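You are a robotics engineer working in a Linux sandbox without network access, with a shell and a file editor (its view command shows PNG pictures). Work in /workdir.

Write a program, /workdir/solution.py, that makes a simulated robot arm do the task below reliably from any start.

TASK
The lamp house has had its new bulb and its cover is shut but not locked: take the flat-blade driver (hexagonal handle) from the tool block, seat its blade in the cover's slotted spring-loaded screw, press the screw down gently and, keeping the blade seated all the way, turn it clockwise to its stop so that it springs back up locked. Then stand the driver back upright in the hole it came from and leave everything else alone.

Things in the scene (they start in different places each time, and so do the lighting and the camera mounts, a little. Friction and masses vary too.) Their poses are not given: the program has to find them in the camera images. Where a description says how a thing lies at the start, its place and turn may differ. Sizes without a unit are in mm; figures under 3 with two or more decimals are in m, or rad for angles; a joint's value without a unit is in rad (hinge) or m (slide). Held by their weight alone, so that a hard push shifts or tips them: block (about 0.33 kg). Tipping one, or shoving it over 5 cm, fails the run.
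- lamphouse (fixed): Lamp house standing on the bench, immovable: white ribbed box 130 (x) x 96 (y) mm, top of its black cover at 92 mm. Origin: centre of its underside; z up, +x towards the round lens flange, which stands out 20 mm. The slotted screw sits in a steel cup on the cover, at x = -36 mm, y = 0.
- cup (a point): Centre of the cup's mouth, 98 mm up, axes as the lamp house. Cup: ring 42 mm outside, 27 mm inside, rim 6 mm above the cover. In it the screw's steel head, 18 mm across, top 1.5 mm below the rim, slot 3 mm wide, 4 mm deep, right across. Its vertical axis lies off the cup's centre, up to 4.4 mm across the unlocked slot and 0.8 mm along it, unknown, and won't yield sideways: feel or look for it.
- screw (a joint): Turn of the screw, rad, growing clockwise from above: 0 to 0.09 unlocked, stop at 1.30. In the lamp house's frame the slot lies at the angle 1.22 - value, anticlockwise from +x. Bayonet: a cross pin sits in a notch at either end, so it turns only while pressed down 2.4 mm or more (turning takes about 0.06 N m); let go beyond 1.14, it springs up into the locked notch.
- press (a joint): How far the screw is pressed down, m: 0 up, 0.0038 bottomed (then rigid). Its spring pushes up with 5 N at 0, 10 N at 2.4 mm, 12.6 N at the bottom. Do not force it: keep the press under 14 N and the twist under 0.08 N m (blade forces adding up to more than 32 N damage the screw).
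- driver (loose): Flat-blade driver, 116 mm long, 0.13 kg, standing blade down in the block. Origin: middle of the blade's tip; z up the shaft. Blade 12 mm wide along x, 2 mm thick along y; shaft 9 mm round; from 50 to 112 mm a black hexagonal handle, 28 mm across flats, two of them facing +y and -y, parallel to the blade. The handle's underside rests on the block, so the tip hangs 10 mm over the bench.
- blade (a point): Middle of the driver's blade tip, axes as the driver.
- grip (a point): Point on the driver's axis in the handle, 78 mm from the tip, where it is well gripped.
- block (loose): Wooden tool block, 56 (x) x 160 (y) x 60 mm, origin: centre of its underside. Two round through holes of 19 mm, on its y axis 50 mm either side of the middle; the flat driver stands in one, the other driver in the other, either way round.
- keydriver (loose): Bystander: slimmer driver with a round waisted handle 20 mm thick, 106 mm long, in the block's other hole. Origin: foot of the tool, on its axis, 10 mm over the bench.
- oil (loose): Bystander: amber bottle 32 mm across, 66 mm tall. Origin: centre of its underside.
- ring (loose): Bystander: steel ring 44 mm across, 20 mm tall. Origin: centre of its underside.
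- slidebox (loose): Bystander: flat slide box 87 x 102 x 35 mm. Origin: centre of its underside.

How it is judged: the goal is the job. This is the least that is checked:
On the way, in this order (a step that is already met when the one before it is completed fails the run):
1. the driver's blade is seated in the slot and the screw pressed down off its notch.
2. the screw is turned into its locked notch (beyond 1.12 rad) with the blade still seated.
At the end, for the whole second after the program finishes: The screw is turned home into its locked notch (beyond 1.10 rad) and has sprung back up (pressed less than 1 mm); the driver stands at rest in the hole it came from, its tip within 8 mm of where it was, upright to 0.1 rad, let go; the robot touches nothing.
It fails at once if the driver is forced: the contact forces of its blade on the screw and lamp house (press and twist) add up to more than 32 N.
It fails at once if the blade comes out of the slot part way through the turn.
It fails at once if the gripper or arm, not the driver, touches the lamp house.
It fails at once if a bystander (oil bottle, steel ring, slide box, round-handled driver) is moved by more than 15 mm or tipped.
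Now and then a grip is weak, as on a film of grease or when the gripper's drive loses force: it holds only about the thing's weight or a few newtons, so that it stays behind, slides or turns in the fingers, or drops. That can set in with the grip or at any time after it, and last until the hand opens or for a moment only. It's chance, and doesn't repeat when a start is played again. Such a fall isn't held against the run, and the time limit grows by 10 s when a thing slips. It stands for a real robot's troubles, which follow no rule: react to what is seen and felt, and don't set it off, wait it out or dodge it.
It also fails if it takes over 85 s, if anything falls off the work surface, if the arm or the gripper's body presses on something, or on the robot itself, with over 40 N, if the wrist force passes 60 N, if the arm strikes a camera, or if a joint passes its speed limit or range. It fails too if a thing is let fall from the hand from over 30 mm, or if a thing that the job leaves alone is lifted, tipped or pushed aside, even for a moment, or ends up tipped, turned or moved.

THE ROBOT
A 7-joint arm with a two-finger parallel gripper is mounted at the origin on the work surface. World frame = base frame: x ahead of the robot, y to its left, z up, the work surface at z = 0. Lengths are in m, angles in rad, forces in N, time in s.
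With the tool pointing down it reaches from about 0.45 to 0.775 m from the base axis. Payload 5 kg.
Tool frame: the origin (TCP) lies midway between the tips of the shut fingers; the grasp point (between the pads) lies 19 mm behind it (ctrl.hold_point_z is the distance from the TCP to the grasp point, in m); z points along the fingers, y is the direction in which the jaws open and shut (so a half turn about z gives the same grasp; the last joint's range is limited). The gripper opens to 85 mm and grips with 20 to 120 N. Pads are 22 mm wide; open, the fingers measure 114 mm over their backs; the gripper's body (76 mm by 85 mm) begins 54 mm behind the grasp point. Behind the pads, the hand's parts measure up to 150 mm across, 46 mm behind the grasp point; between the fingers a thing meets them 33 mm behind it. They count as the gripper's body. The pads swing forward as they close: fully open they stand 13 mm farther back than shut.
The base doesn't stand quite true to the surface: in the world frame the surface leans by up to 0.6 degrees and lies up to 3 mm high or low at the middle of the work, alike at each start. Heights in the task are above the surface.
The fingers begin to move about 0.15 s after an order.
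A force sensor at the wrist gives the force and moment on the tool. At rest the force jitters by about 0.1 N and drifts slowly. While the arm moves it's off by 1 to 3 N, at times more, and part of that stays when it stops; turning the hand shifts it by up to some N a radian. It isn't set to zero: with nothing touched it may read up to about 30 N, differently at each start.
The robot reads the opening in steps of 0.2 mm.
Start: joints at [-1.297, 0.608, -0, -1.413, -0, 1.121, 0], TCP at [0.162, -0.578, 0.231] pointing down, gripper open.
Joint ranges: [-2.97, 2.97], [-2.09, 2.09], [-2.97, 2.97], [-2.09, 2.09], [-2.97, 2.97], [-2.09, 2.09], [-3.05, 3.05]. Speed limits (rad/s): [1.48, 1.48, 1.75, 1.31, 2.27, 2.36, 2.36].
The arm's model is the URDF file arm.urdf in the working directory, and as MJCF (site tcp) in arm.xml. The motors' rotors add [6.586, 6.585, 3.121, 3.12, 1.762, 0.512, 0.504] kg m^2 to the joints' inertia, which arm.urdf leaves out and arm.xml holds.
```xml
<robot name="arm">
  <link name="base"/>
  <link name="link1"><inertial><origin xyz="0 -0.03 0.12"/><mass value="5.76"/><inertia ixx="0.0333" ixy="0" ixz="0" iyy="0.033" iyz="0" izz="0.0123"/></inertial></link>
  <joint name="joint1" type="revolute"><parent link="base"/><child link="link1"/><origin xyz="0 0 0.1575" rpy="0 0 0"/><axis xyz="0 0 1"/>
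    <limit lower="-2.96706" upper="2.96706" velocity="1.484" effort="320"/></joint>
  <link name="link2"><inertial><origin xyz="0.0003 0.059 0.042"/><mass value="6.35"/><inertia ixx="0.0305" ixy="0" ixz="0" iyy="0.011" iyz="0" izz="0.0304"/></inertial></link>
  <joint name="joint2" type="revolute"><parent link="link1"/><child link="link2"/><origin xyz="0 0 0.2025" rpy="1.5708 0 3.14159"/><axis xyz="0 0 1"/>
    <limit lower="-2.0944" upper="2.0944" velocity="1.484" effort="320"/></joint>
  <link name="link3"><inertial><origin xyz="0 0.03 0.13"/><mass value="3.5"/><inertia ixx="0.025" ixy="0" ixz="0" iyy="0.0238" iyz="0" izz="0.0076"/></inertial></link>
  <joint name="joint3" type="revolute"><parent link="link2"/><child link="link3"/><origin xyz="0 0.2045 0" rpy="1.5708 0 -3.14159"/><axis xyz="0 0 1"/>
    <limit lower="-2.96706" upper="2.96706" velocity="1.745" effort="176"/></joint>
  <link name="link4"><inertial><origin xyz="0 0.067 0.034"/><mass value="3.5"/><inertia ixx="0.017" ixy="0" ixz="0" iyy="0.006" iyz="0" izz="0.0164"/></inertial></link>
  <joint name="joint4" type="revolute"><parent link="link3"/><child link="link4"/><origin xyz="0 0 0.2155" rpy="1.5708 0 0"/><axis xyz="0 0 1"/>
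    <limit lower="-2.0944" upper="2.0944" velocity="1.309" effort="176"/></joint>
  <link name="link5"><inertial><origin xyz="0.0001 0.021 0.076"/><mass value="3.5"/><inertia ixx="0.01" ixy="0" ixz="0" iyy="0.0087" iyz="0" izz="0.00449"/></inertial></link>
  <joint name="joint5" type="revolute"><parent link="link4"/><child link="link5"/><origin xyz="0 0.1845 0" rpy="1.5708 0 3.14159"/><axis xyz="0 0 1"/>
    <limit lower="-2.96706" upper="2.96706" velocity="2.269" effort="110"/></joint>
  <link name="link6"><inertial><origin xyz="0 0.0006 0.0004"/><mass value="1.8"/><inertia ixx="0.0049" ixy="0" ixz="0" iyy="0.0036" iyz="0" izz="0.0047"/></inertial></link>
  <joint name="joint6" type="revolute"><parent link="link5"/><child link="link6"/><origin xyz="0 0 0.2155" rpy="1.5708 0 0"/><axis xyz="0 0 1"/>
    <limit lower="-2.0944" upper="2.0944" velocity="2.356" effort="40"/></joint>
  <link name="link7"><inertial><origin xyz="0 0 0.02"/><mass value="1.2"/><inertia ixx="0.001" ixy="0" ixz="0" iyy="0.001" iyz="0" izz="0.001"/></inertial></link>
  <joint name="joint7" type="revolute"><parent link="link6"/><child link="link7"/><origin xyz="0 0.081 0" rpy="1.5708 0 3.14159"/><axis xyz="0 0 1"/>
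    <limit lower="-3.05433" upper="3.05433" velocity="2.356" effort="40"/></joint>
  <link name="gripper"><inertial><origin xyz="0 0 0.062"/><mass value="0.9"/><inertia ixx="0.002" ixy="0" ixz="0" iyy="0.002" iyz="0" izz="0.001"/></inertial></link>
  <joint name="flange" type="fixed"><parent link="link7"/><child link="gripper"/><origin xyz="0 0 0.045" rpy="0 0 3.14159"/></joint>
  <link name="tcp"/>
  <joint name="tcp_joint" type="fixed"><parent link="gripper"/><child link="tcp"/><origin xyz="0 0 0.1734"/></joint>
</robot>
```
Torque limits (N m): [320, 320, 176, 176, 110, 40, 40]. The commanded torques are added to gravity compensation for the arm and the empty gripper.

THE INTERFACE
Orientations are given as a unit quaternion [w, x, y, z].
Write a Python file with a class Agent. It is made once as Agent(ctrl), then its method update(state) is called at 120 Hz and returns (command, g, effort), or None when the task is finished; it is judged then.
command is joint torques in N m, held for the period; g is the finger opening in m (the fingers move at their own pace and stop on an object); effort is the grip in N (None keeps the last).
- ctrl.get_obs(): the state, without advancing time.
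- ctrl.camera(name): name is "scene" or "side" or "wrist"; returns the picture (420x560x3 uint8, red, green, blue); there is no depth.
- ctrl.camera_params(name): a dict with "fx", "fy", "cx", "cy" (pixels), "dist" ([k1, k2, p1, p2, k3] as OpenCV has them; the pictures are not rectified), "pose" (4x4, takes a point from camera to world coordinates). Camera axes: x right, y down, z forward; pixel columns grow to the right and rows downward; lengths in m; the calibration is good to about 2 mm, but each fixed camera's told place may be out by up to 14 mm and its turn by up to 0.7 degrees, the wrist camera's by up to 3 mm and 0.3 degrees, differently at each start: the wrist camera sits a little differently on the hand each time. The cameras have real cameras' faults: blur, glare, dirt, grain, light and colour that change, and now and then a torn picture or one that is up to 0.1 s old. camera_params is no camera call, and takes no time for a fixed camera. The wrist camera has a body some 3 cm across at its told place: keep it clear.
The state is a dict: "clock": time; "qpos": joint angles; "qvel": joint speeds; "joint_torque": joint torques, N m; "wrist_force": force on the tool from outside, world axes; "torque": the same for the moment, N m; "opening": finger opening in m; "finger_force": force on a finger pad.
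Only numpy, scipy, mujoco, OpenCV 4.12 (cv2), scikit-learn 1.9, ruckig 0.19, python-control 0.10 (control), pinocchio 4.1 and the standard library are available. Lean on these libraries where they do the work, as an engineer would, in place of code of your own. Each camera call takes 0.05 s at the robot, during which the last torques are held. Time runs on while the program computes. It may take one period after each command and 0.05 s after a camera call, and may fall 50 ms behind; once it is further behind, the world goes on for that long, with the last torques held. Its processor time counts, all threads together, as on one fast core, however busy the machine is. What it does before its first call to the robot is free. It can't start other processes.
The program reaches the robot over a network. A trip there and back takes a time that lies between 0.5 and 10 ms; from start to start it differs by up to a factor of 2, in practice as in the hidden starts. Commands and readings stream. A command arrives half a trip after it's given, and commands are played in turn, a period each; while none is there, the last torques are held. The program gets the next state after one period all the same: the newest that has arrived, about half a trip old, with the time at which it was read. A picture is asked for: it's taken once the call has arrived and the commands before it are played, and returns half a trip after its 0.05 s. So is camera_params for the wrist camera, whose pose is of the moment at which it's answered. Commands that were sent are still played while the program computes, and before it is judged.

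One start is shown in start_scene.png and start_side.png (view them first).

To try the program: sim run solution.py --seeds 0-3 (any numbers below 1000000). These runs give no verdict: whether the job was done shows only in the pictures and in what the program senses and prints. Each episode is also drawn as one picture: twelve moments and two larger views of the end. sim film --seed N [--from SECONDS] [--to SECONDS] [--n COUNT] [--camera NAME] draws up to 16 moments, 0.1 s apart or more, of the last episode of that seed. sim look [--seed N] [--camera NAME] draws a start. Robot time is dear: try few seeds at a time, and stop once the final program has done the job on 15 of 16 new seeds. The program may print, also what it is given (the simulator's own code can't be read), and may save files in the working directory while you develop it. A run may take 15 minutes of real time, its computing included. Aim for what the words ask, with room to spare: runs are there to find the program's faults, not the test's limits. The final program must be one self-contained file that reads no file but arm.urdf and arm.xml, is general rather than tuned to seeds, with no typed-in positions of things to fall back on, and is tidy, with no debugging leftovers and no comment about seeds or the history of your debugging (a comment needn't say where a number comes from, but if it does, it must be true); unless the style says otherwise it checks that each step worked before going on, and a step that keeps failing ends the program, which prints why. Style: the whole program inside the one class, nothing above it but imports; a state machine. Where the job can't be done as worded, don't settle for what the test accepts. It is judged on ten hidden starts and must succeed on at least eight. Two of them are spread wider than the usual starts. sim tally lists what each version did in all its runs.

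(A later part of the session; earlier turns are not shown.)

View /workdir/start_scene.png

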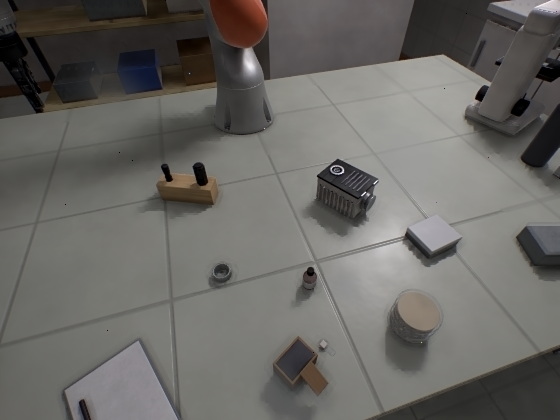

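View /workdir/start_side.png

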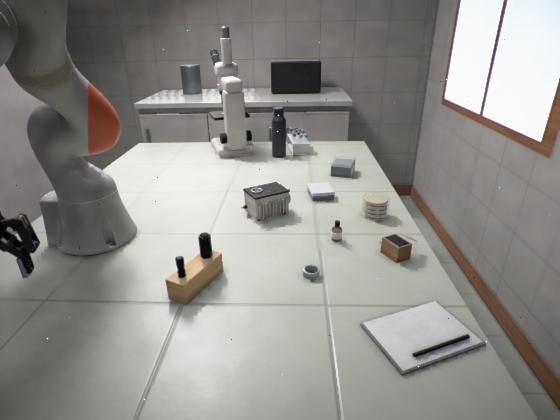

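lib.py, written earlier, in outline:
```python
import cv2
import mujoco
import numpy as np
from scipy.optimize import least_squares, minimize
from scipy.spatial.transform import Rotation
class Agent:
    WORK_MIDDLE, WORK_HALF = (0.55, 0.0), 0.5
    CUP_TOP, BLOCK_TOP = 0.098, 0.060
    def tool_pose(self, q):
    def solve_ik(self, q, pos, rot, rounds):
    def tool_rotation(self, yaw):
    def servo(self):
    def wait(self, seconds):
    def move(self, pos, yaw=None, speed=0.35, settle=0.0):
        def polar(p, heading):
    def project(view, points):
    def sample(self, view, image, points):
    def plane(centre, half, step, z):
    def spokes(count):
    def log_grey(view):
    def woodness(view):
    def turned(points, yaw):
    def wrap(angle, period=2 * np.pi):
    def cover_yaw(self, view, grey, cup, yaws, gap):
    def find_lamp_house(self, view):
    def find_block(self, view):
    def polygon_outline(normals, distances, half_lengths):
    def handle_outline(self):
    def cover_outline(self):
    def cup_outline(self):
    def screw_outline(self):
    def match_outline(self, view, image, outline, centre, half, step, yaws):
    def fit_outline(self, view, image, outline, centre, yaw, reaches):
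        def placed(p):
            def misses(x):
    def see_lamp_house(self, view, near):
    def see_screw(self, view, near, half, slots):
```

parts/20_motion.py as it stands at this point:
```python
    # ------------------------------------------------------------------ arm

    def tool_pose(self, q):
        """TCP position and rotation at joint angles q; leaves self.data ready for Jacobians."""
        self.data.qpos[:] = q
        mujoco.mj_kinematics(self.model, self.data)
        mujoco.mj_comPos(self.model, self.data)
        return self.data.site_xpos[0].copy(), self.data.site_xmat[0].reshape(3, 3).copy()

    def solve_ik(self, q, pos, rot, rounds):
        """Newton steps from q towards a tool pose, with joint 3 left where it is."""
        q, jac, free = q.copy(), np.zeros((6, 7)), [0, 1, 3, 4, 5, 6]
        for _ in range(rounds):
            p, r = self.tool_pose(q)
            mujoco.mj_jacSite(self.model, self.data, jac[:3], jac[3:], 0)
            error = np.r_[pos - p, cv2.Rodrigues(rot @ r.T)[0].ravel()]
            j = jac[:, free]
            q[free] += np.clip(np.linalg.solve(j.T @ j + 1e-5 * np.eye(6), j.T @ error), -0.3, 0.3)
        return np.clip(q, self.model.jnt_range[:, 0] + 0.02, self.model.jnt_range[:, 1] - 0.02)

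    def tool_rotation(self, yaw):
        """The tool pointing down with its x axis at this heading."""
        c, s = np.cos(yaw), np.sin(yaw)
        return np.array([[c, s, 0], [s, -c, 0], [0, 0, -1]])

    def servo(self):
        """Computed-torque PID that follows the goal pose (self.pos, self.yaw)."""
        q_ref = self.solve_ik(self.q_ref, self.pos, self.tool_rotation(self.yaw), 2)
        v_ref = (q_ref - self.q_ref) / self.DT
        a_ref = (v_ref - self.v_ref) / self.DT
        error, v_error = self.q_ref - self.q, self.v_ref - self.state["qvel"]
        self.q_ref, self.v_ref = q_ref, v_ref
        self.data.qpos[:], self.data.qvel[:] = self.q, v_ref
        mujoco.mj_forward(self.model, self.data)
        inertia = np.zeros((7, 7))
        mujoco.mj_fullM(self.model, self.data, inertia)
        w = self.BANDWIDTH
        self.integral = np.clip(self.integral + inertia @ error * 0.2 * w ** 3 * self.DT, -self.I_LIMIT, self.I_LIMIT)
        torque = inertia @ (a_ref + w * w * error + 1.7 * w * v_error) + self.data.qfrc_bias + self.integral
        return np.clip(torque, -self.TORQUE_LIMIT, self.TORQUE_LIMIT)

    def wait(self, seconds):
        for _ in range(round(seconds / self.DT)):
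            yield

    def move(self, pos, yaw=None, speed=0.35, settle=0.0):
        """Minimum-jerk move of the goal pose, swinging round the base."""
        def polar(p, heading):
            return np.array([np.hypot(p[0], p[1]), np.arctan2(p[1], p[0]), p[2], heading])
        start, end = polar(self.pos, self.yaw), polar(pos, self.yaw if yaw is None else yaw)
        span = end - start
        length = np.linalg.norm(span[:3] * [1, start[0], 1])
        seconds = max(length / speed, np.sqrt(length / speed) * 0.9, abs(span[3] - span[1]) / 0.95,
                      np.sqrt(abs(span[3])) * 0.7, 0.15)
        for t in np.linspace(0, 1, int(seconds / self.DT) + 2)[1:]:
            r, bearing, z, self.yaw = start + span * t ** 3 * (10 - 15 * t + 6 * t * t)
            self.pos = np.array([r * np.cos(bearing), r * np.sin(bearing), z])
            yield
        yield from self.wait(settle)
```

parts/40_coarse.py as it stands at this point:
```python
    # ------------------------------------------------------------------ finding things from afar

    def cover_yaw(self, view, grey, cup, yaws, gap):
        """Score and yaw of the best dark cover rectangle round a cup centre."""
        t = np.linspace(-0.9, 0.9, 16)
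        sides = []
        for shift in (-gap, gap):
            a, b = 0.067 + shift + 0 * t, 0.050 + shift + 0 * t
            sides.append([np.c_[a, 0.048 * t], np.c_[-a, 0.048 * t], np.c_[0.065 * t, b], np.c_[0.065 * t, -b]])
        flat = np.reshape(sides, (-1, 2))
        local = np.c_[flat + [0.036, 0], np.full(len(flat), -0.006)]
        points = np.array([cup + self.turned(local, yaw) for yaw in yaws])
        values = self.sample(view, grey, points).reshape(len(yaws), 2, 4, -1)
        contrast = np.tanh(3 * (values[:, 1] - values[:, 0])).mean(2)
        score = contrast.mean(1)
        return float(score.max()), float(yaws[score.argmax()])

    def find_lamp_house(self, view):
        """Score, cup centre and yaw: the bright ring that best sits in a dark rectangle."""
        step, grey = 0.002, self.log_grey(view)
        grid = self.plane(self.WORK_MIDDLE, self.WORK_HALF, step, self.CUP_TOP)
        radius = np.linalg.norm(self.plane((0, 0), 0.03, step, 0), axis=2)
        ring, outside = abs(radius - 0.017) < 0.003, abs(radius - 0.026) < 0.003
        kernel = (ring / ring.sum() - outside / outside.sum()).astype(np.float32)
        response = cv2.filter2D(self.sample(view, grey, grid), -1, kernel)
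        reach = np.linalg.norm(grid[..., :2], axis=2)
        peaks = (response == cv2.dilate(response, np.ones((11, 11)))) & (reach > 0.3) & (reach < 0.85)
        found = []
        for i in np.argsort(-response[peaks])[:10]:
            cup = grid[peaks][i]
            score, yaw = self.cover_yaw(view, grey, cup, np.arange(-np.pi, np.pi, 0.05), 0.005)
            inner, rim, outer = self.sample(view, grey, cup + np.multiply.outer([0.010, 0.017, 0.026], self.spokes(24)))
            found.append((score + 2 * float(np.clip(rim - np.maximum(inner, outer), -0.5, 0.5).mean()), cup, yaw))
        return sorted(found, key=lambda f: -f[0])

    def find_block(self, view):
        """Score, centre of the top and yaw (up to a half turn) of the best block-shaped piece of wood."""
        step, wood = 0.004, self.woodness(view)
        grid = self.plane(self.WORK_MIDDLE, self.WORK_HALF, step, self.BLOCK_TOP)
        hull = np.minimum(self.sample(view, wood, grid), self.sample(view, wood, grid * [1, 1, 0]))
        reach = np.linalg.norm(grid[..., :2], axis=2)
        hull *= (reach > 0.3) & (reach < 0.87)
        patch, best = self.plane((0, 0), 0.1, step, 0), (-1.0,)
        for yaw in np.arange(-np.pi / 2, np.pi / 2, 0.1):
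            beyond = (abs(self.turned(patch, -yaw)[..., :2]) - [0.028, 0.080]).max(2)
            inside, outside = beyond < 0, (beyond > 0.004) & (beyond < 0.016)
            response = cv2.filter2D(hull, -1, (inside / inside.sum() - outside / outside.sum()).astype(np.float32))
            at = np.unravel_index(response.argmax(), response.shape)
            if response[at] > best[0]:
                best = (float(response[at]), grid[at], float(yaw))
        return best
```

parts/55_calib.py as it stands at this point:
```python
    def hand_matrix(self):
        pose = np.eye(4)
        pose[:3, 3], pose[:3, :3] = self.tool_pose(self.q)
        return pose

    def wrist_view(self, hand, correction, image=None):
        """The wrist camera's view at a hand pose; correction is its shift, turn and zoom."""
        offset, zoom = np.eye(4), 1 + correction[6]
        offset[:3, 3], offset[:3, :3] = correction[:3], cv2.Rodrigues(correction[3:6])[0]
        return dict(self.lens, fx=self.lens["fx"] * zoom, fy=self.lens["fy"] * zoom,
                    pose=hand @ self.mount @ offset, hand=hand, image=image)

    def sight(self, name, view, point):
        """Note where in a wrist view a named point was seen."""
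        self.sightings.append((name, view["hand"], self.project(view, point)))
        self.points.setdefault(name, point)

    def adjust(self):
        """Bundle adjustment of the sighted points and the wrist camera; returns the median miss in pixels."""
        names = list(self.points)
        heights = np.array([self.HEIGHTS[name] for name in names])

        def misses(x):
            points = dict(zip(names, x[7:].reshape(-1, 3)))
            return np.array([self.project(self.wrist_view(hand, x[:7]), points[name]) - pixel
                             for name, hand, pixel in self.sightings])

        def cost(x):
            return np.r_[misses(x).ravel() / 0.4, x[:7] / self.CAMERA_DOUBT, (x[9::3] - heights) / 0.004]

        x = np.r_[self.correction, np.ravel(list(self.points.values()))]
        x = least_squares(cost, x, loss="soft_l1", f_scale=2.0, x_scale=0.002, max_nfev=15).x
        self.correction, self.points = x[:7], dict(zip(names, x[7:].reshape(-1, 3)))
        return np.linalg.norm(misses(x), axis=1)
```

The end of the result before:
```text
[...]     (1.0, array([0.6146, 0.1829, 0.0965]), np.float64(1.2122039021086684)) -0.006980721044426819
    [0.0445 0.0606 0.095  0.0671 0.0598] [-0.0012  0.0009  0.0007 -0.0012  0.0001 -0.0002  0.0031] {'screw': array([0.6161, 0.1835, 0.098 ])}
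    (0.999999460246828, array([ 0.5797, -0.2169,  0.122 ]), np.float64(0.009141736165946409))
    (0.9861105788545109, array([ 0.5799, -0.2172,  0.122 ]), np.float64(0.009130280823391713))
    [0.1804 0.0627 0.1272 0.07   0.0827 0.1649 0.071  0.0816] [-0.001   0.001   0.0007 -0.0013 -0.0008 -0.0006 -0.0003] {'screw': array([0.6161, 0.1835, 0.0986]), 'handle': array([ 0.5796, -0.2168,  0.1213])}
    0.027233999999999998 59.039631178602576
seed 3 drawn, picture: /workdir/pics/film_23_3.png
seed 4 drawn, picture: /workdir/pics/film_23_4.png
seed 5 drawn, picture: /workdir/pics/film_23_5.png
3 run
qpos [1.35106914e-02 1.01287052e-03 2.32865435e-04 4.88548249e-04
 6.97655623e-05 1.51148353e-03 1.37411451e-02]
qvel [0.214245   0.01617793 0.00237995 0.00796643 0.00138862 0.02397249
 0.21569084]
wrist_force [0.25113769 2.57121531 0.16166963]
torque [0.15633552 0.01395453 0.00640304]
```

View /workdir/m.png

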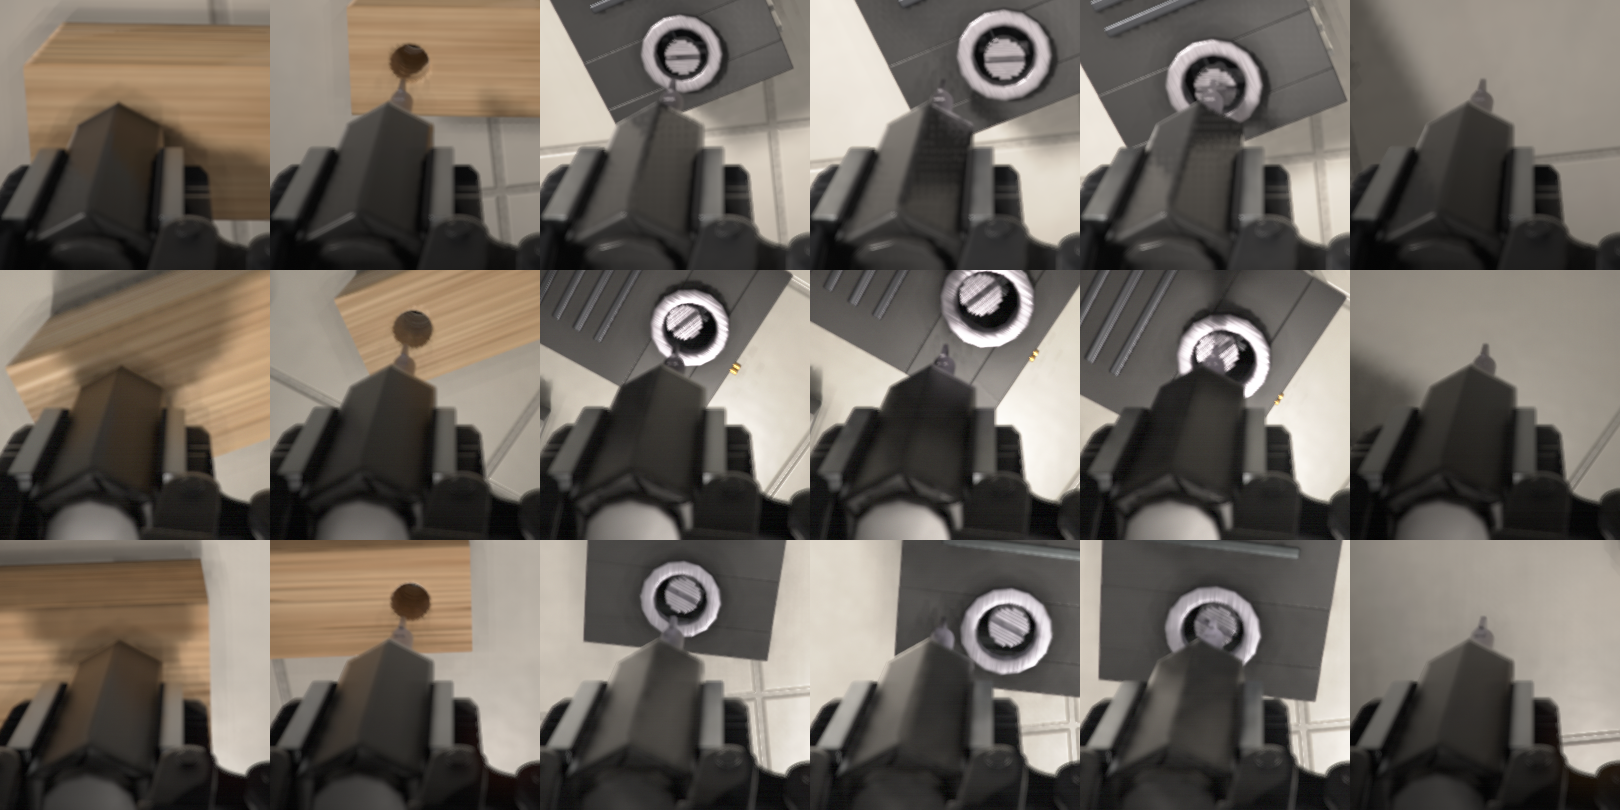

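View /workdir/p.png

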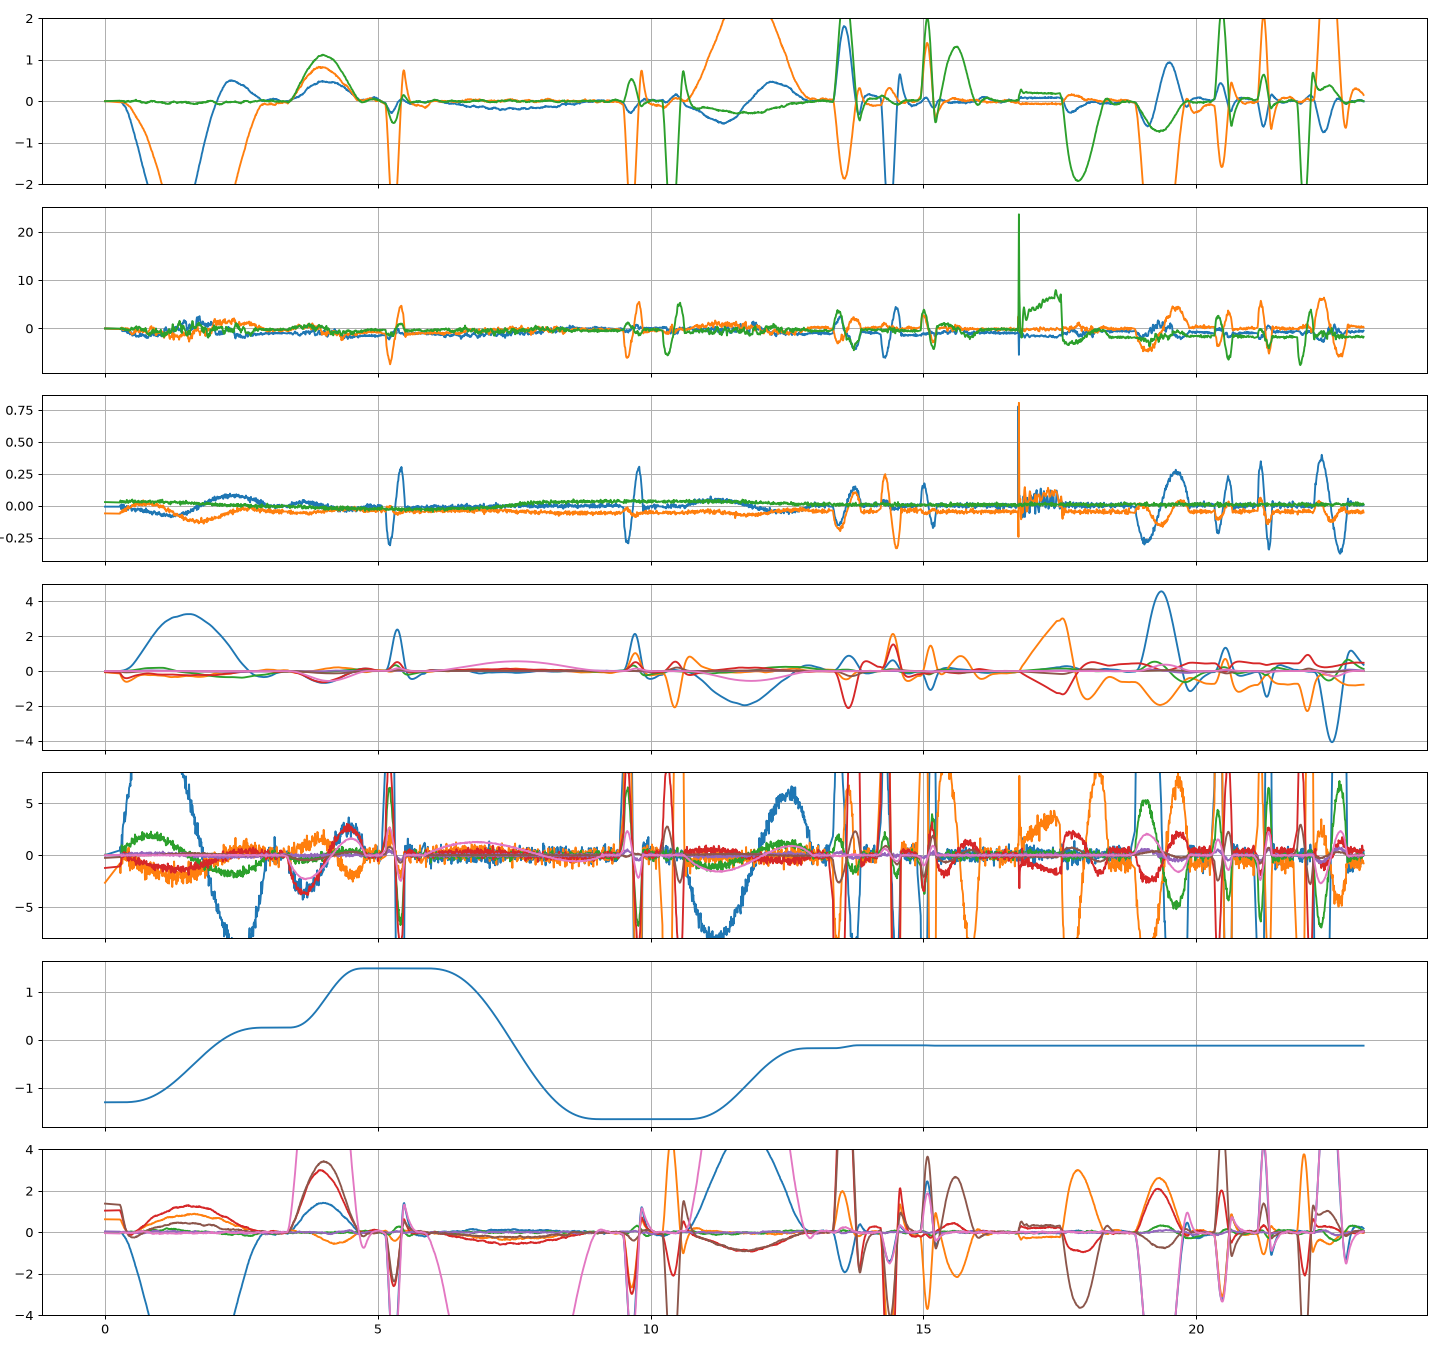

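```bash
cd /workdir; cat > t6.py <<'E'
from lib import *
import pickle,glob
A=Agent.__new__(Agent);rows=[]
for k,f in enumerate(sorted(glob.glob('d2/*'))):
    log,V=pickle.load(open(f,'rb'));row=[]
    for v in [v for v in V if v['tag']=='held'][1::2]:
        H=v['hand'];S=6
        im=cv2.resize(v['image'][210:280,190:260],None,fx=S,fy=S,interpolation=cv2.INTER_CUBIC)
        z=.112-.024-.0187
        P=[[sx*.006,sy*.001,z] for sx in(-1,1) for sy in(-1,1)]+[[.01617*np.cos(a),.01617*np.sin(a),z-.05] for a in(0,1.047,-1.047)]+[[.0045*np.cos(a),.0045*np.sin(a),z-.014] for a in np.arange(-2,2.1,.5)]
        for p in A.project(v,np.array(P)@H[:3,:3].T+H[:3,3]):cv2.circle(im,tuple(np.rint((p-[190,210]+.5)*S-.5).astype(int).tolist()),2,(255,0,0),-1)
        row.append(im)
    rows.append(np.hstack(row))
cv2.imwrite(f'm.png',np.vstack(rows)[...,::-1])
E
python t6.py
```

View /workdir/m.png

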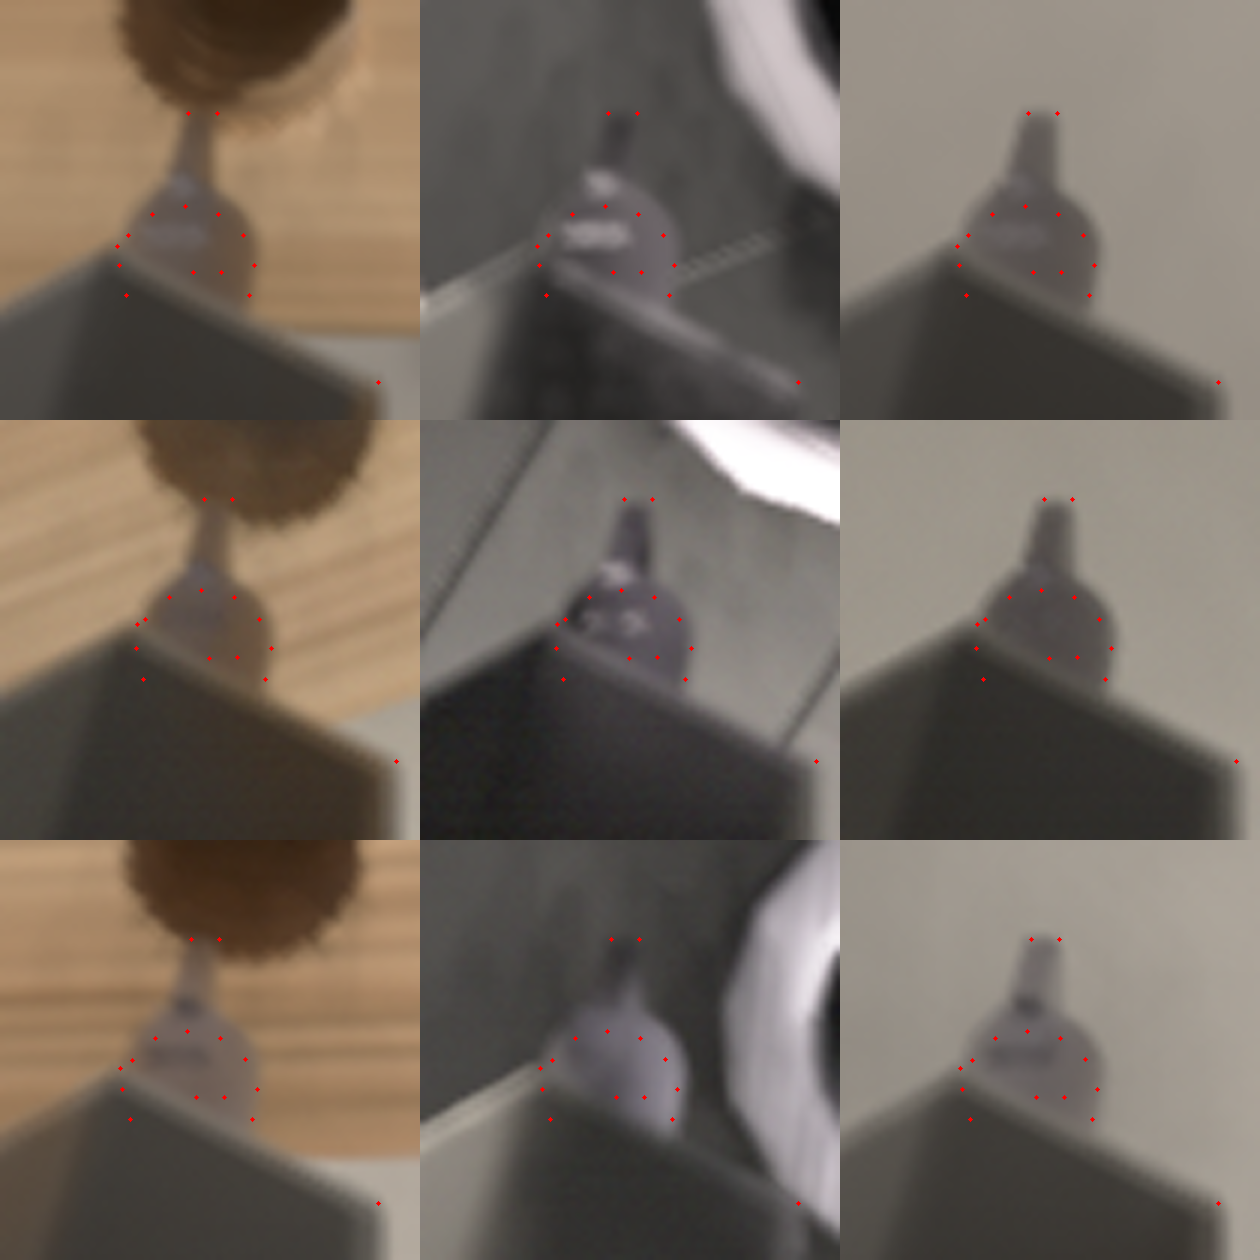

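```bash
cd /workdir; cat > parts/00_head.py <<'E'
import cv2
import mujoco
import numpy as np
from scipy.optimize import least_squares


class Agent:
    """Locks the lamp house's bayonet screw with the flat driver and stands the driver back.

    A state machine: each state is a generator that yields once per control period and returns the
    name of the next state. States set the goal pose and the finger order; servo() makes the torques.
    """

E
cat > parts/10_const.py <<'E'
    # Control
    DT = 1 / 120
    BANDWIDTH = 20.0
    INTEGRAL_LIMIT = np.array([14.0, 14, 8, 10, 4, 4, 2])
    TORQUE_LIMIT = 0.8 * np.array([320, 320, 176, 176, 110, 40, 40])

    # Seeing
    WORK_MIDDLE, WORK_HALF = (0.55, 0.0), 0.5       # square that covers the arm's reach ahead
    CAMERA_DOUBT = np.array([0.002, 0.002, 0.002, 0.008, 0.008, 0.004, 0.01])   # shift, turn, zoom

    # The things
    CUP_TOP, BLOCK_TOP = 0.098, 0.060
    HEIGHTS = {"screw": 0.0965, "handle": 0.122}    # top of the screw's head and of the hexagon
    HANDLE_TOP, HANDLE_BOTTOM = 0.112, 0.050        # from the blade's tip
    SLOT_DEPTH, SLOT_AT_ZERO = 0.004, 1.22
    NOTCH, STOP = 1.14, 1.30
    PRELOAD, SPRING = 5.0, 2000.0

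    # Handling
    GRIP_AT = 0.088                                 # from the tip; keeps the driver's top off the palm
    OPEN, EFFORT = 0.050, 60.0
    CARRY = 0.145                                   # height of the blade's tip in transit
    LEVER = 0.24                                    # from the wrist sensor to the blade's tip
    PRESS = 11.6
    TWIST_LIMIT = 0.078

    def __init__(self, ctrl):
        self.ctrl = ctrl
        self.model = mujoco.MjModel.from_xml_path("arm.xml")
        self.model.opt.gravity[:] = 0               # the robot compensates gravity itself
        self.data = mujoco.MjData(self.model)
        self.states = {state.__name__: state for state in (
            self.start, self.survey, self.locate_screw, self.locate_driver, self.grip, self.lift,
            self.carry, self.seat, self.press, self.regrip, self.turn, self.ease_off, self.check_lock,
            self.put_back, self.let_go, self.check_driver)}
        self.machine = self.run()
        self.failures = {}
        self.opening, self.effort = 0.085, self.EFFORT
        self.integral, self.v_ref, self.coast = np.zeros(7), np.zeros(7), False
        self.load, self.bias = np.zeros(6), np.zeros((3, 6))
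        self.correction, self.sightings, self.points = np.zeros(7), [], {}
        self.reach = self.GRIP_AT - ctrl.hold_point_z    # from the TCP down to the blade's tip
        self.yaw, self.blade_yaw, self.locked = 0.0, None, False

    def update(self, state):
        self.state, self.q = state, np.array(state["qpos"])
        self.wrench = np.r_[state["wrist_force"], state["torque"]]
        self.load += 0.25 * (self.wrench - np.polyval(self.bias, self.yaw) - self.load)
        if not next(self.machine, False):
            return None
        torque = self.servo()
        if self.coast:
            torque, self.coast = self.integral.copy(), False
        return torque, self.opening, self.effort

    def run(self):
        name = "start"
        while name in self.states:
            state = self.states[name]()
            try:
                while True:
                    next(state)
                    yield True
            except StopIteration as end:
                name = end.value
        print(f"{self.state['clock']:.1f} s: {name}")

    def retry(self, reason, state, allowed=3):
        """The state that deals with a failed step, or the end if that step keeps failing."""
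        self.failures[reason] = self.failures.get(reason, 0) + 1
        if self.failures[reason] > allowed:
            return f"gave up: {reason}"
        print(f"{self.state['clock']:.1f} s: {reason}; next: {state}")
        return state

E
cat > parts/15_states.py <<'E'
    # ------------------------------------------------------------------ states

    def start(self):
        self.pos, rot = self.tool_pose(self.q)
        self.yaw = np.arctan2(rot[1, 0], rot[0, 0])
        self.q_ref = self.solve_ik(self.q, self.pos, self.tool_rotation(self.yaw), 4)
        self.lens = self.ctrl.camera_params("wrist")
        self.mount = np.linalg.inv(self.hand_matrix()) @ self.lens["pose"]
        yield from self.wait(0.1)
        return "survey"

    def survey(self):
        """Rough places of the lamp house and the block from the fixed cameras."""
        lamps, blocks = [], []
        for name in ("scene", "side"):
            yield from self.steady()
            view = dict(self.ctrl.camera_params(name), image=self.ctrl.camera(name))
            lamps.append(self.find_lamp_house(view))
            yield from self.wait(0.15)
            yield from self.steady()
            blocks.append(self.find_block(view))
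            yield from self.wait(0.15)
            if lamps[0][0] > 1.0 and blocks[0][0] > 0.6:
                break
        lamp_score, self.cup, self.lamp_yaw = max(lamps, key=lambda found: found[0])
        block_score, self.block, self.block_yaw = max(blocks, key=lambda found: found[0])
        if lamp_score < 0.5 or block_score < 0.2:
            return self.retry("lamp house or block not seen", "survey")
        return "locate_screw"

    def locate_screw(self):
        """Sight the screw from two opposite sides, which also calibrates the wrist camera."""
        self.sightings, self.points = [], {}
        yield from self.rise(0.2)
        yield from self.aim(self.cup, self.handy_yaw(self.lamp_yaw + 0.6, 0.6), (-0.02, 0.02, 0.14))
        seen = yield from self.look(lambda view: self.see_lamp_house(view, self.cup), 0.45)
        if not seen:
            return self.retry("lamp house not seen from the wrist", "survey")
        view, self.cup, self.lamp_yaw = seen
        slot = self.lamp_yaw + self.SLOT_AT_ZERO - 0.045
        screw, first, slots = self.cup - [0, 0, 0.0015], self.handy_yaw(slot, np.pi / 2), []
        for yaw, at in ((first, (0.055, 0.02, 0.04)), (first, (0.0, 0.02, 0.05)),
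                        (first - np.pi, (0.0, 0.02, 0.05)), (first - np.pi, (0.055, 0.02, 0.04))):
            yield from self.aim(screw, yaw, at)
            seen = yield from self.look(lambda view: self.see_screw(view, screw, 0.012, [slot]), 0.65)
            if not seen:
                return self.retry("screw not seen", "locate_screw", 2)
            self.sight("screw", *seen[:2])
            slots.append(seen[2])
        yield from self.steady()
        if self.adjust() > 1.0:
            return self.retry("views of the screw disagree", "locate_screw", 2)
        self.slot = float(np.median(slots))
        return "locate_driver"

    def locate_driver(self):
        """Tell the two drivers apart, then measure the hexagon's place and turn."""
        self.sightings = [s for s in self.sightings if s[0] != "handle"]
        self.points.pop("handle", None)
        yield from self.rise(0.2)
        guess = self.handy_yaw(self.block_yaw if self.blade_yaw is None else self.blade_yaw)
        yield from self.aim(self.block, guess, (0.0, 0.02, 0.19))
        holes = [self.block + self.turned([0, y, 0.062], self.block_yaw) for y in (-0.05, 0.05)]
        seen = yield from self.look(lambda view: max((self.see_handle(view, hole, 0.035) for hole in holes),
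                                                     key=lambda found: found[0]), 0.55)
        if not seen:
            return self.retry("driver not seen in the block", "locate_driver", 2)
        self.sight("handle", *seen[:2])
        handle, yaws = seen[1], [guess + self.wrap(seen[2] - guess, np.pi / 3)]
        for at in ((0.06, 0.02, 0.05), (0.0, 0.02, 0.05)):
            yield from self.aim(handle, yaws[0], at)
            seen = yield from self.look(lambda view: self.see_handle(view, handle, 0.008), 0.55)
            if not seen:
                return self.retry("driver not seen in the block", "locate_driver", 2)
            self.sight("handle", *seen[:2])
            yaws.append(yaws[0] + self.wrap(seen[2] - yaws[0], np.pi / 3))
        yield from self.steady()
        if self.adjust() > 1.5:
            return self.retry("views of the driver disagree", "locate_driver", 2)
        self.blade_yaw = float(np.median(yaws))
        self.home = self.points["handle"] - [0, 0, self.HANDLE_TOP]      # the blade's tip in the block
        self.hole_yaw = self.blade_yaw
        return "grip"

    def grip(self):
        self.opening = self.OPEN
        place = self.home + [0, 0, self.reach]
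        yield from self.move(place + [0, 0, 0.06], self.hole_yaw, settle=0.15)
        yield from self.tare()
        if (yield from self.descend(place[2], 0.06, 6.0)):
            return self.retry("fingers blocked on the way to the handle", "locate_driver", 2)
        yield from self.close()
        if not self.holding():
            yield from self.open()
            return self.retry("handle not gripped by its flats", "locate_driver")
        return "lift"

    def lift(self):
        """Draw the driver out and look at its blade against the wood."""
        yield from self.move(self.pos + [0, 0, self.HANDLE_BOTTOM + 0.012], speed=0.08, settle=0.15)
        if not self.holding(0.004):
            yield from self.open()
            return self.retry("driver stayed behind", "locate_driver", 4)
        seen = yield from self.look_at_blade()
        if not seen:
            return self.retry("blade not where it should be", "put_back", 4)
        _, offset, turn = seen
        if turn:
            self.blade_yaw = self.hole_yaw + turn
            return self.retry("blade askew to the jaws", "put_back")
        if np.linalg.norm(offset) > 0.0015:
            return self.retry("driver shifted in the fingers", "put_back", 4)
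        return "carry"

    def carry(self):
        """Go above the screw and note how the force sensor's zero moves over the coming turn."""
        yield from self.rise(self.CARRY + self.reach, 0.1)
        above = np.r_[self.points["screw"][:2], self.CARRY + self.reach]
        yaws, zeros = self.handy_yaw(self.slot, 0.7) + np.array([-1.4, -0.7, 0.0]), []
        for yaw in yaws:
            yield from self.move(above, yaw, speed=0.2, settle=0.1)
            zeros.append((yield from self.mean_wrench()))
        self.bias = np.polyfit(yaws, zeros, 2)
        if not self.holding():
            return self.retry("grip lost on the way", "put_back")
        return "seat"

    def seat(self):
        """Lower the blade into the slot and prove it by feeling the slot's walls."""
        screw, yaw = self.points["screw"], self.handy_yaw(self.slot, 0.7)
        nudge = (0, 0.0007, -0.0007, 0.0014, -0.0014)[self.failures.get("blade not in the slot", 0)]
        self.seat_z = screw[2] - self.SLOT_DEPTH + self.reach
        yield from self.move(np.r_[(screw + self.turned([0, nudge, 0], yaw))[:2], self.pos[2]], yaw)
        yield from self.tare()
        touched = yield from self.descend(self.seat_z + 0.009, 0.025, 3.0)
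        if not touched:
            yield from self.descend(self.seat_z - 0.003, 0.006, 2.0)
        if not (yield from self.feel_walls()):
            yield from self.move(self.pos + [0, 0, 0.012], speed=0.03)
            if not self.holding():
                return self.retry("grip lost at the screw", "put_back")
            return self.retry("blade not in the slot", "seat", 4)
        self.turn_zero = self.yaw + self.screw_turn(self.slot)
        if abs(self.pos[2] - self.seat_z) > 0.0025:
            return self.retry("driver slid in the fingers", "regrip", 5)
        self.seat_z = self.pos[2]
        return "press"

    def press(self):
        """Press the screw off its notch; the travel must match the spring."""
        for _ in range(round(4 / self.DT)):
            self.comply(self.PRESS)
            yield
            if self.slipping():
                return self.retry("driver slid in the fingers", "regrip", 5)
            if self.load[2] > self.PRESS - 0.4:
                return "turn"
        return self.retry("screw not pressed down", "regrip", 2)

    def regrip(self):
        """Take a fresh grip while the driver stands in the slot, caged by the fingers."""
        askew = np.pi / 6 - np.arccos(min((self.state["opening"] - self.width + 0.028) / 0.0323, 1))
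        yield from self.move(self.pos, self.yaw + max(askew, 0) + 0.04)
        self.opening = self.width + 0.006
        yield from self.wait(0.45)
        midway = 0.09 < self.turn_zero - self.yaw < self.NOTCH
        yield from self.move(np.r_[self.pos[:2], self.seat_z - 0.0024 * midway], speed=0.03, settle=0.1)
        yield from self.close()
        if not self.holding():
            return self.retry("fresh grip failed", "regrip", 2)
        return "press"

    def turn(self):
        """Turn clockwise under a steady press, creeping up to the stop until the twist rises."""
        speed, running = 0.0, []
        for _ in range(round(20 / self.DT)):
            turned, twist = self.turn_zero - self.yaw, self.load[5]
            left = self.STOP - 0.04 - turned
            speed = min(speed + 0.6 * self.DT, np.clip(1.5 * left, 0.035, 0.35))
            self.yaw -= speed * self.DT
            self.comply(self.PRESS)
            yield
            if self.slipping():
                return self.retry("driver slid in the fingers", "regrip", 5)
            if turned < self.STOP - 0.08:
                running.append(twist)
            usual = np.mean(running[-60:]) if running else 0.06
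            if turned > self.STOP - 0.08 and twist > usual + 0.014:
                print(f"stop felt at {turned:.3f} rad, twist {usual:.3f} -> {twist:.3f} N m")
                return "ease_off"
            if twist > 0.1:
                yield from self.move(self.pos, self.yaw + 0.05)
                return self.retry("screw jams", "press")
            if turned > self.STOP + 0.15:
                return "ease_off"
        return "ease_off"

    def ease_off(self):
        """Take the twist off and let the screw rise; it must follow the blade all the way up."""
        yield from self.move(self.pos, self.yaw + 0.05)
        yield from self.move(np.r_[self.pos[:2], self.pos[2] + 0.002], speed=0.004, settle=0.15)
        if self.load[2] < 3.0:
            return self.retry("screw did not spring up", "press")
        yield from self.move(self.pos + [0, 0, 0.009], speed=0.015)
        return "check_lock"

    def check_lock(self):
        screw = self.points["screw"]
        yield from self.move(np.r_[screw[:2], self.CARRY + self.reach] - self.turned([0.008, 0, 0], self.yaw),
                             speed=0.08, settle=0.2)
        slots = self.lamp_yaw + self.SLOT_AT_ZERO - np.arange(0, 1.4, 0.1)
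        seen = yield from self.look(lambda view: self.see_screw(view, screw, 0.002, slots), 0.5)
        if seen:
            self.slot = seen[2]
            print(f"slot seen at a turn of {self.screw_turn(self.slot):.3f} rad")
            if self.screw_turn(self.slot) < self.NOTCH:
                return self.retry("screw not locked", "carry", 1)
        self.locked = True
        return "put_back"

    def put_back(self):
        """Lower the driver into its hole until the handle rests on the block."""
        rest = self.home[2] + self.reach
        if np.linalg.norm((self.pos - self.home)[:2]) > 0.04:
            yield from self.rise(self.CARRY + self.reach, 0.1)
        yaw = self.yaw + self.wrap(self.hole_yaw - self.yaw, np.pi)
        for nudge in (0, 0.005, -0.005, 0.01, -0.01):
            above = self.home + self.turned([nudge, 0, 0], yaw)
            yield from self.move(np.r_[above[:2], self.pos[2]], yaw, speed=0.2, settle=0.1)
            yield from self.tare()
            touched = yield from self.descend(rest + 0.006, 0.05, 4.0)
            if not touched:
                yield from self.descend(rest - 0.008, 0.012, 2.5)
            if self.pos[2] < rest + 0.04:
                return "let_go"
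            yield from self.move(self.pos + [0, 0, 0.008], speed=0.05)
        return "gave up: the driver does not go into its hole"

    def let_go(self):
        yield from self.open()
        yield from self.move(np.r_[self.pos[:2], self.home[2] + self.HANDLE_TOP + 0.03], speed=0.1)
        return "check_driver" if self.locked else "locate_driver"

    def check_driver(self):
        handle = self.points["handle"]
        yield from self.aim(handle, self.yaw, (0.03, 0.02, 0.06))
        seen = yield from self.look(lambda view: self.see_handle(view, handle, 0.02), 0.5)
        if not seen:
            return self.retry("driver not seen back in its hole", "check_driver", 1)
        away = np.linalg.norm(seen[1] - handle)
        if away > 0.006:
            return f"gave up: the driver stands {away * 1000:.0f} mm from where it was"
        return f"done: screw locked, driver back {away * 1000:.1f} mm from where it was"

    # ------------------------------------------------------------------ touch

    def mean_wrench(self):
        readings = []
        for _ in range(24):
            yield
            readings.append(self.wrench)
        return np.mean(readings, axis=0)

    def tare(self):
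        zero = yield from self.mean_wrench()
        self.bias[2] += zero - np.polyval(self.bias, self.yaw)
        self.load[:] = 0

    def descend(self, z, speed, force):
        """Go straight down to z; stops early and returns True if the force comes up."""
        now = 0.0
        while self.pos[2] > z + 1e-5:
            now = min(now + 0.3 * self.DT, speed, np.sqrt(0.6 * (self.pos[2] - z)))
            self.pos = self.pos - [0, 0, min(now * self.DT, self.pos[2] - z)]
            yield
            if self.load[2] > force:
                self.pos[2] = self.tool_pose(self.q)[0][2]
                return True
        return False

    def comply(self, press):
        """One period of admittance: seek a press force and give way to side forces on the blade."""
        side = np.array([-self.load[4], self.load[3]]) / self.LEVER
        velocity = np.r_[np.clip(0.0003 * side, -0.002, 0.002), np.clip(0.0012 * (self.load[2] - press), -0.005, 0.005)]
        self.pos = self.pos + velocity * self.DT

    def feel_walls(self):
        """Twist lightly clockwise; True if the slot's walls resist."""
        start = self.yaw
        while start - self.yaw < 0.2 and self.pos[2] > self.seat_z - 0.008:
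            self.yaw -= 0.1 * self.DT
            self.comply(3.0)
            yield
            if self.load[5] > 0.025:
                return True
        return False

    def close(self):
        self.opening = 0.0
        yield from self.wait(0.7)
        self.width = self.state["opening"]

    def open(self):
        self.opening = self.OPEN
        yield from self.wait(0.6)

    def holding(self, slack=0.0015):
        """True if the jaws stand as wide as the handle's flats."""
        return abs(self.state["opening"] - 0.0275) < slack

    def slipping(self):
        """True if the hand is lower than the spring accounts for, or the hexagon prises the jaws open."""
        travel = max(self.load[2] - self.PRELOAD, 0) / self.SPRING
        midway = self.turn_zero - self.yaw > 0.09
        return (self.seat_z - self.pos[2] > max(travel, 0.0024 * midway) + 0.002
                or self.state["opening"] > self.width + 0.0007)

    def screw_turn(self, slot):
        return self.SLOT_AT_ZERO + self.lamp_yaw - slot

E
python - <<'E'
s=open('parts/20_motion.py').read()
s=s.replace("self.integral = np.clip(self.integral + inertia @ error * 0.2 * w ** 3 * self.DT, -self.I_LIMIT, self.I_LIMIT)","""self.integral = np.clip(self.integral + inertia @ error * 0.2 * w ** 3 * self.DT,
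                                -self.INTEGRAL_LIMIT, self.INTEGRAL_LIMIT)""")
s=s.replace("abs(span[3] - span[1]) / 0.95","abs(span[3] - span[1]) / 0.95, abs(span[1]) / 0.55")
s+='''    def rise(self, z, speed=0.25):
        if self.pos[2] < z - 0.001:
            yield from self.move(np.r_[self.pos[:2], z], speed=speed)

    def handy_yaw(self, heading, lead=0.0):
        """The heading, give or take half turns, that lies nearest to lead."""
        return lead + self.wrap(heading - lead, np.pi)

    def steady(self):
        """Send a torque that is safe to hold during a picture or a long computation."""
        self.coast = True
        yield

    def aim(self, point, yaw, at):
        """Move so that a world point lies at a given place in the tool frame."""
        yield from self.move(point - self.tool_rotation(yaw) @ at, yaw, settle=0.3)

    def look(self, measure, least):
        """Take wrist pictures until measure(view) reports enough quality: (view, *findings) or None."""
        for _ in range(3):
            yield from self.steady()
            view = self.wrist_view(self.hand_matrix(), self.correction, self.ctrl.camera("wrist"))
            quality, *findings = measure(view)
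            yield from self.wait(0.05)
            if quality >= least:
                return (view, *findings)
        return None

    def look_at_blade(self):
        """Hold the blade over bare wood beside its hole and measure it."""
        inward = self.turned([0, 1, 0], self.block_yaw)
        inward *= np.sign(inward @ (self.block - self.home))
        spot = self.home + 0.028 * inward + self.turned([0.005, 0, 0], self.yaw)
        yield from self.move(np.r_[spot[:2], self.pos[2]], speed=0.1, settle=0.2)
        return (yield from self.look(self.see_blade, 0.3))

'''
open('parts/20_motion.py','w').write(s)
s=open('parts/40_coarse.py').read()
s=s.replace("return sorted(found, key=lambda f: -f[0])","return max(found, key=lambda f: f[0])")
open('parts/40_coarse.py','w').write(s)
s=open('parts/55_calib.py').read()
s=s.replace("the median miss","the largest miss").replace("return np.linalg.norm(misses(x), axis=1)","return np.linalg.norm(misses(x), axis=1).max()")
open('parts/55_calib.py','w').write(s)
s=open('parts/50_close.py').read()
s+='''    def see_blade(self, view):
        """Quality, offset of the tip from its expected place and the blade's turn from the tool's x axis."""
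        step, half, search = 0.0002, 0.011, 0.004
        hand = view["hand"]
        tip, eye = hand[:3, 3] + hand[:3, 2] * self.reach, view["pose"][:3, 3]
        yaw = np.arctan2(hand[1, 0], hand[0, 0])

        def shadow(section, heights):
            """Mask of a prism on the driver's axis, cast from the camera onto the level of the tip."""
            points = np.vstack([tip + section + [0, 0, h] for h in heights])
            cast = eye + (points - eye) * ((tip[2] - eye[2]) / (points[:, 2:] - eye[2]))
            cells = np.rint((cast - tip + half)[:, 1::-1] / step).astype(np.int32)
            return cv2.fillConvexPoly(np.zeros((2 * round(half / step) + 1,) * 2, np.float32), cv2.convexHull(cells), 1)

        stem = np.maximum(shadow(0.0045 * self.spokes(16), (0.011, self.HANDLE_BOTTOM)),
                          shadow(0.0162 * self.turned(self.spokes(6), yaw), (self.HANDLE_BOTTOM, self.HANDLE_TOP)))
        corners = np.array([[x, y, 0] for x in (-0.006, 0.006) for y in (-0.001, 0.001)])
        turns = (0.0, np.pi / 3, -np.pi / 3)
        shapes = [np.maximum(stem, shadow(self.turned(corners, yaw + turn), (0, 0.011))) for turn in turns]

        patch = self.sample(view, np.log(view["image"].astype(np.float32) + 8), self.plane(tip, half + search, step, tip[2]))
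        pad = round(search / step)
        inner = patch[pad:-pad, pad:-pad]
        change = patch - np.median(inner[stem == 0], axis=0)
        unlike = np.hypot(change.mean(2), 2 * (change[..., 0] - change[..., 2]))
        level = np.median(unlike[pad:-pad, pad:-pad][shadow(0.003 * self.spokes(8), (0.011, 0.012)) > 0])
        unlike = np.minimum(unlike / max(level, 0.1), 1).astype(np.float32)
        matches = [cv2.minMaxLoc(cv2.matchTemplate(unlike, cv2.GaussianBlur(shape, (0, 0), 2), cv2.TM_CCOEFF_NORMED))
                   for shape in shapes]
        _, fit, _, (j, i) = max(matches, key=lambda match: match[1])
        unlike = unlike[i:i + len(stem), j:j + len(stem)]
        filled = np.array([unlike[shape - stem > 0].mean() for shape in shapes])
        second, first = np.argsort(filled)[-2:]
        quality = min(2 * (filled[first] - filled[second]), 2 * fit - 1.2)
        return quality, np.array([i - pad, j - pad, 0]) * step, turns[first]

'''
open('parts/50_close.py','w').write(s)
E
cat > dev_tail.py <<'E'

Base=Agent
class Agent(Base):
    def __init__(s,c):
        super().__init__(c);s.log=[];s.views=[];s.name='start'
        np.set_printoptions(precision=4,suppress=True)
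        def wrap(n,f):
            def g():
                s.name=n;s.trace.append(f"{n}@{s.state['clock']:.1f}");return f()
            return g
        s.trace=[];s.states={n:wrap(n,f) for n,f in s.states.items()}
        import time;s.fn='/workdir/d3/%d.pkl'%(time.time()*1000)
    def look(s,measure,least):
        def m(v):
            r=measure(v);s.views.append(dict(v,tag=s.name,t=s.state['clock'],r=r))
            if r[0]<least+.1 or s.name=='lift':print('  look',s.name,r)
            return r
        return super().look(m,least)
    def update(s,st):
        import pickle
        r=super().update(st)
        s.log.append(dict(st,pos=s.pos.copy(),yaw=s.yaw,load=s.load.copy(),name=s.name))
        if r is None or (len(s.log)%1200==0 and s.name in('locate_driver','put_back')):pickle.dump((s.log,s.views),open(s.fn,'wb'))
        if r is None:print(s.fn,' '.join(s.trace),s.points)
        return r
E
cat > build.sh <<'E'
cat parts/*.py | sed -e :a -e '/^\n*$/{$d;N;ba' -e '}' > solution.py; cp solution.py lib.py; cat solution.py dev_tail.py > dev.py
E
sh build.sh; mkdir -p d3
python - <<'E'
from lib import *
import pickle,glob,time
A=Agent.__new__(Agent);A.reach=.0693
for k,f in enumerate(sorted(glob.glob('d2/*'))):
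    log,V=pickle.load(open(f,'rb'))
    for v in [v for v in V if v['tag']=='held']:
        t=time.process_time();print(k,A.see_blade(v),time.process_time()-t)
E
```

```text
0 (0.08336620330810551, array([-0.003 , -0.0026,  0.    ]), 1.0471975511965976) 0.009552769999999988
0 (0.37126438617706303, array([-0.0012,  0.0008,  0.    ]), 0.0) 0.005751370000000033
0 (-0.8435829699039459, array([-0.004 ,  0.0038,  0.    ]), 1.0471975511965976) 0.006237669999999973
0 (0.09491829872131352, array([-0.002 ,  0.0022,  0.    ]), -1.0471975511965976) 0.006372080000000002
0 (-0.9321174442768096, array([-0.004 ,  0.0002,  0.    ]), 0.0) 0.006612510000000071
0 (0.7844850301742554, array([0.    , 0.0002, 0.    ]), 0.0) 0.006306460000000014
1 (np.float32(0.1957308), array([-0.004 ,  0.0008,  0.    ]), 1.0471975511965976) 0.0060205100000001455
1 (0.2813240766525269, array([0.0014, 0.004 , 0.    ]), -1.0471975511965976) 0.0051913699999999174
1 (-0.35157067775726314, array([0.0016, 0.004 , 0.    ]), 0.0) 0.0052221100000000575
1 (0.5103164196014405, array([-0.0002,  0.0012,  0.    ]), 0.0) 0.005498250000000038
1 (-0.39567942619323726, array([0.001, 0.004, 0.   ]), 1.0471975511965976) 0.00537030000000005
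1 (0.7846593141555787, array([0.0002, 0.0002, 0.    ]), 0.0) 0.005312349999999855
2 (0.24429588317871098, array([-0.0022, -0.002 ,  0.    ]), 1.0471975511965976) 0.007091650000000005
2 (0.21242277622222905, array([-0.0026,  0.0012,  0.    ]), 0.0) 0.006550089999999953
2 (-1.1317072704434394, array([-0.004, -0.004,  0.   ]), 0.0) 0.006856949999999973
2 (-0.10328466892242427, array([-0.0016,  0.004 ,  0.    ]), -1.0471975511965976) 0.006417920000000077
2 (-0.6959673285484314, array([-0.004,  0.004,  0.   ]), -1.0471975511965976) 0.0064821999999999935
2 (0.7674308300018311, array([0.    , 0.0002, 0.    ]), 0.0) 0.006799609999999845
```

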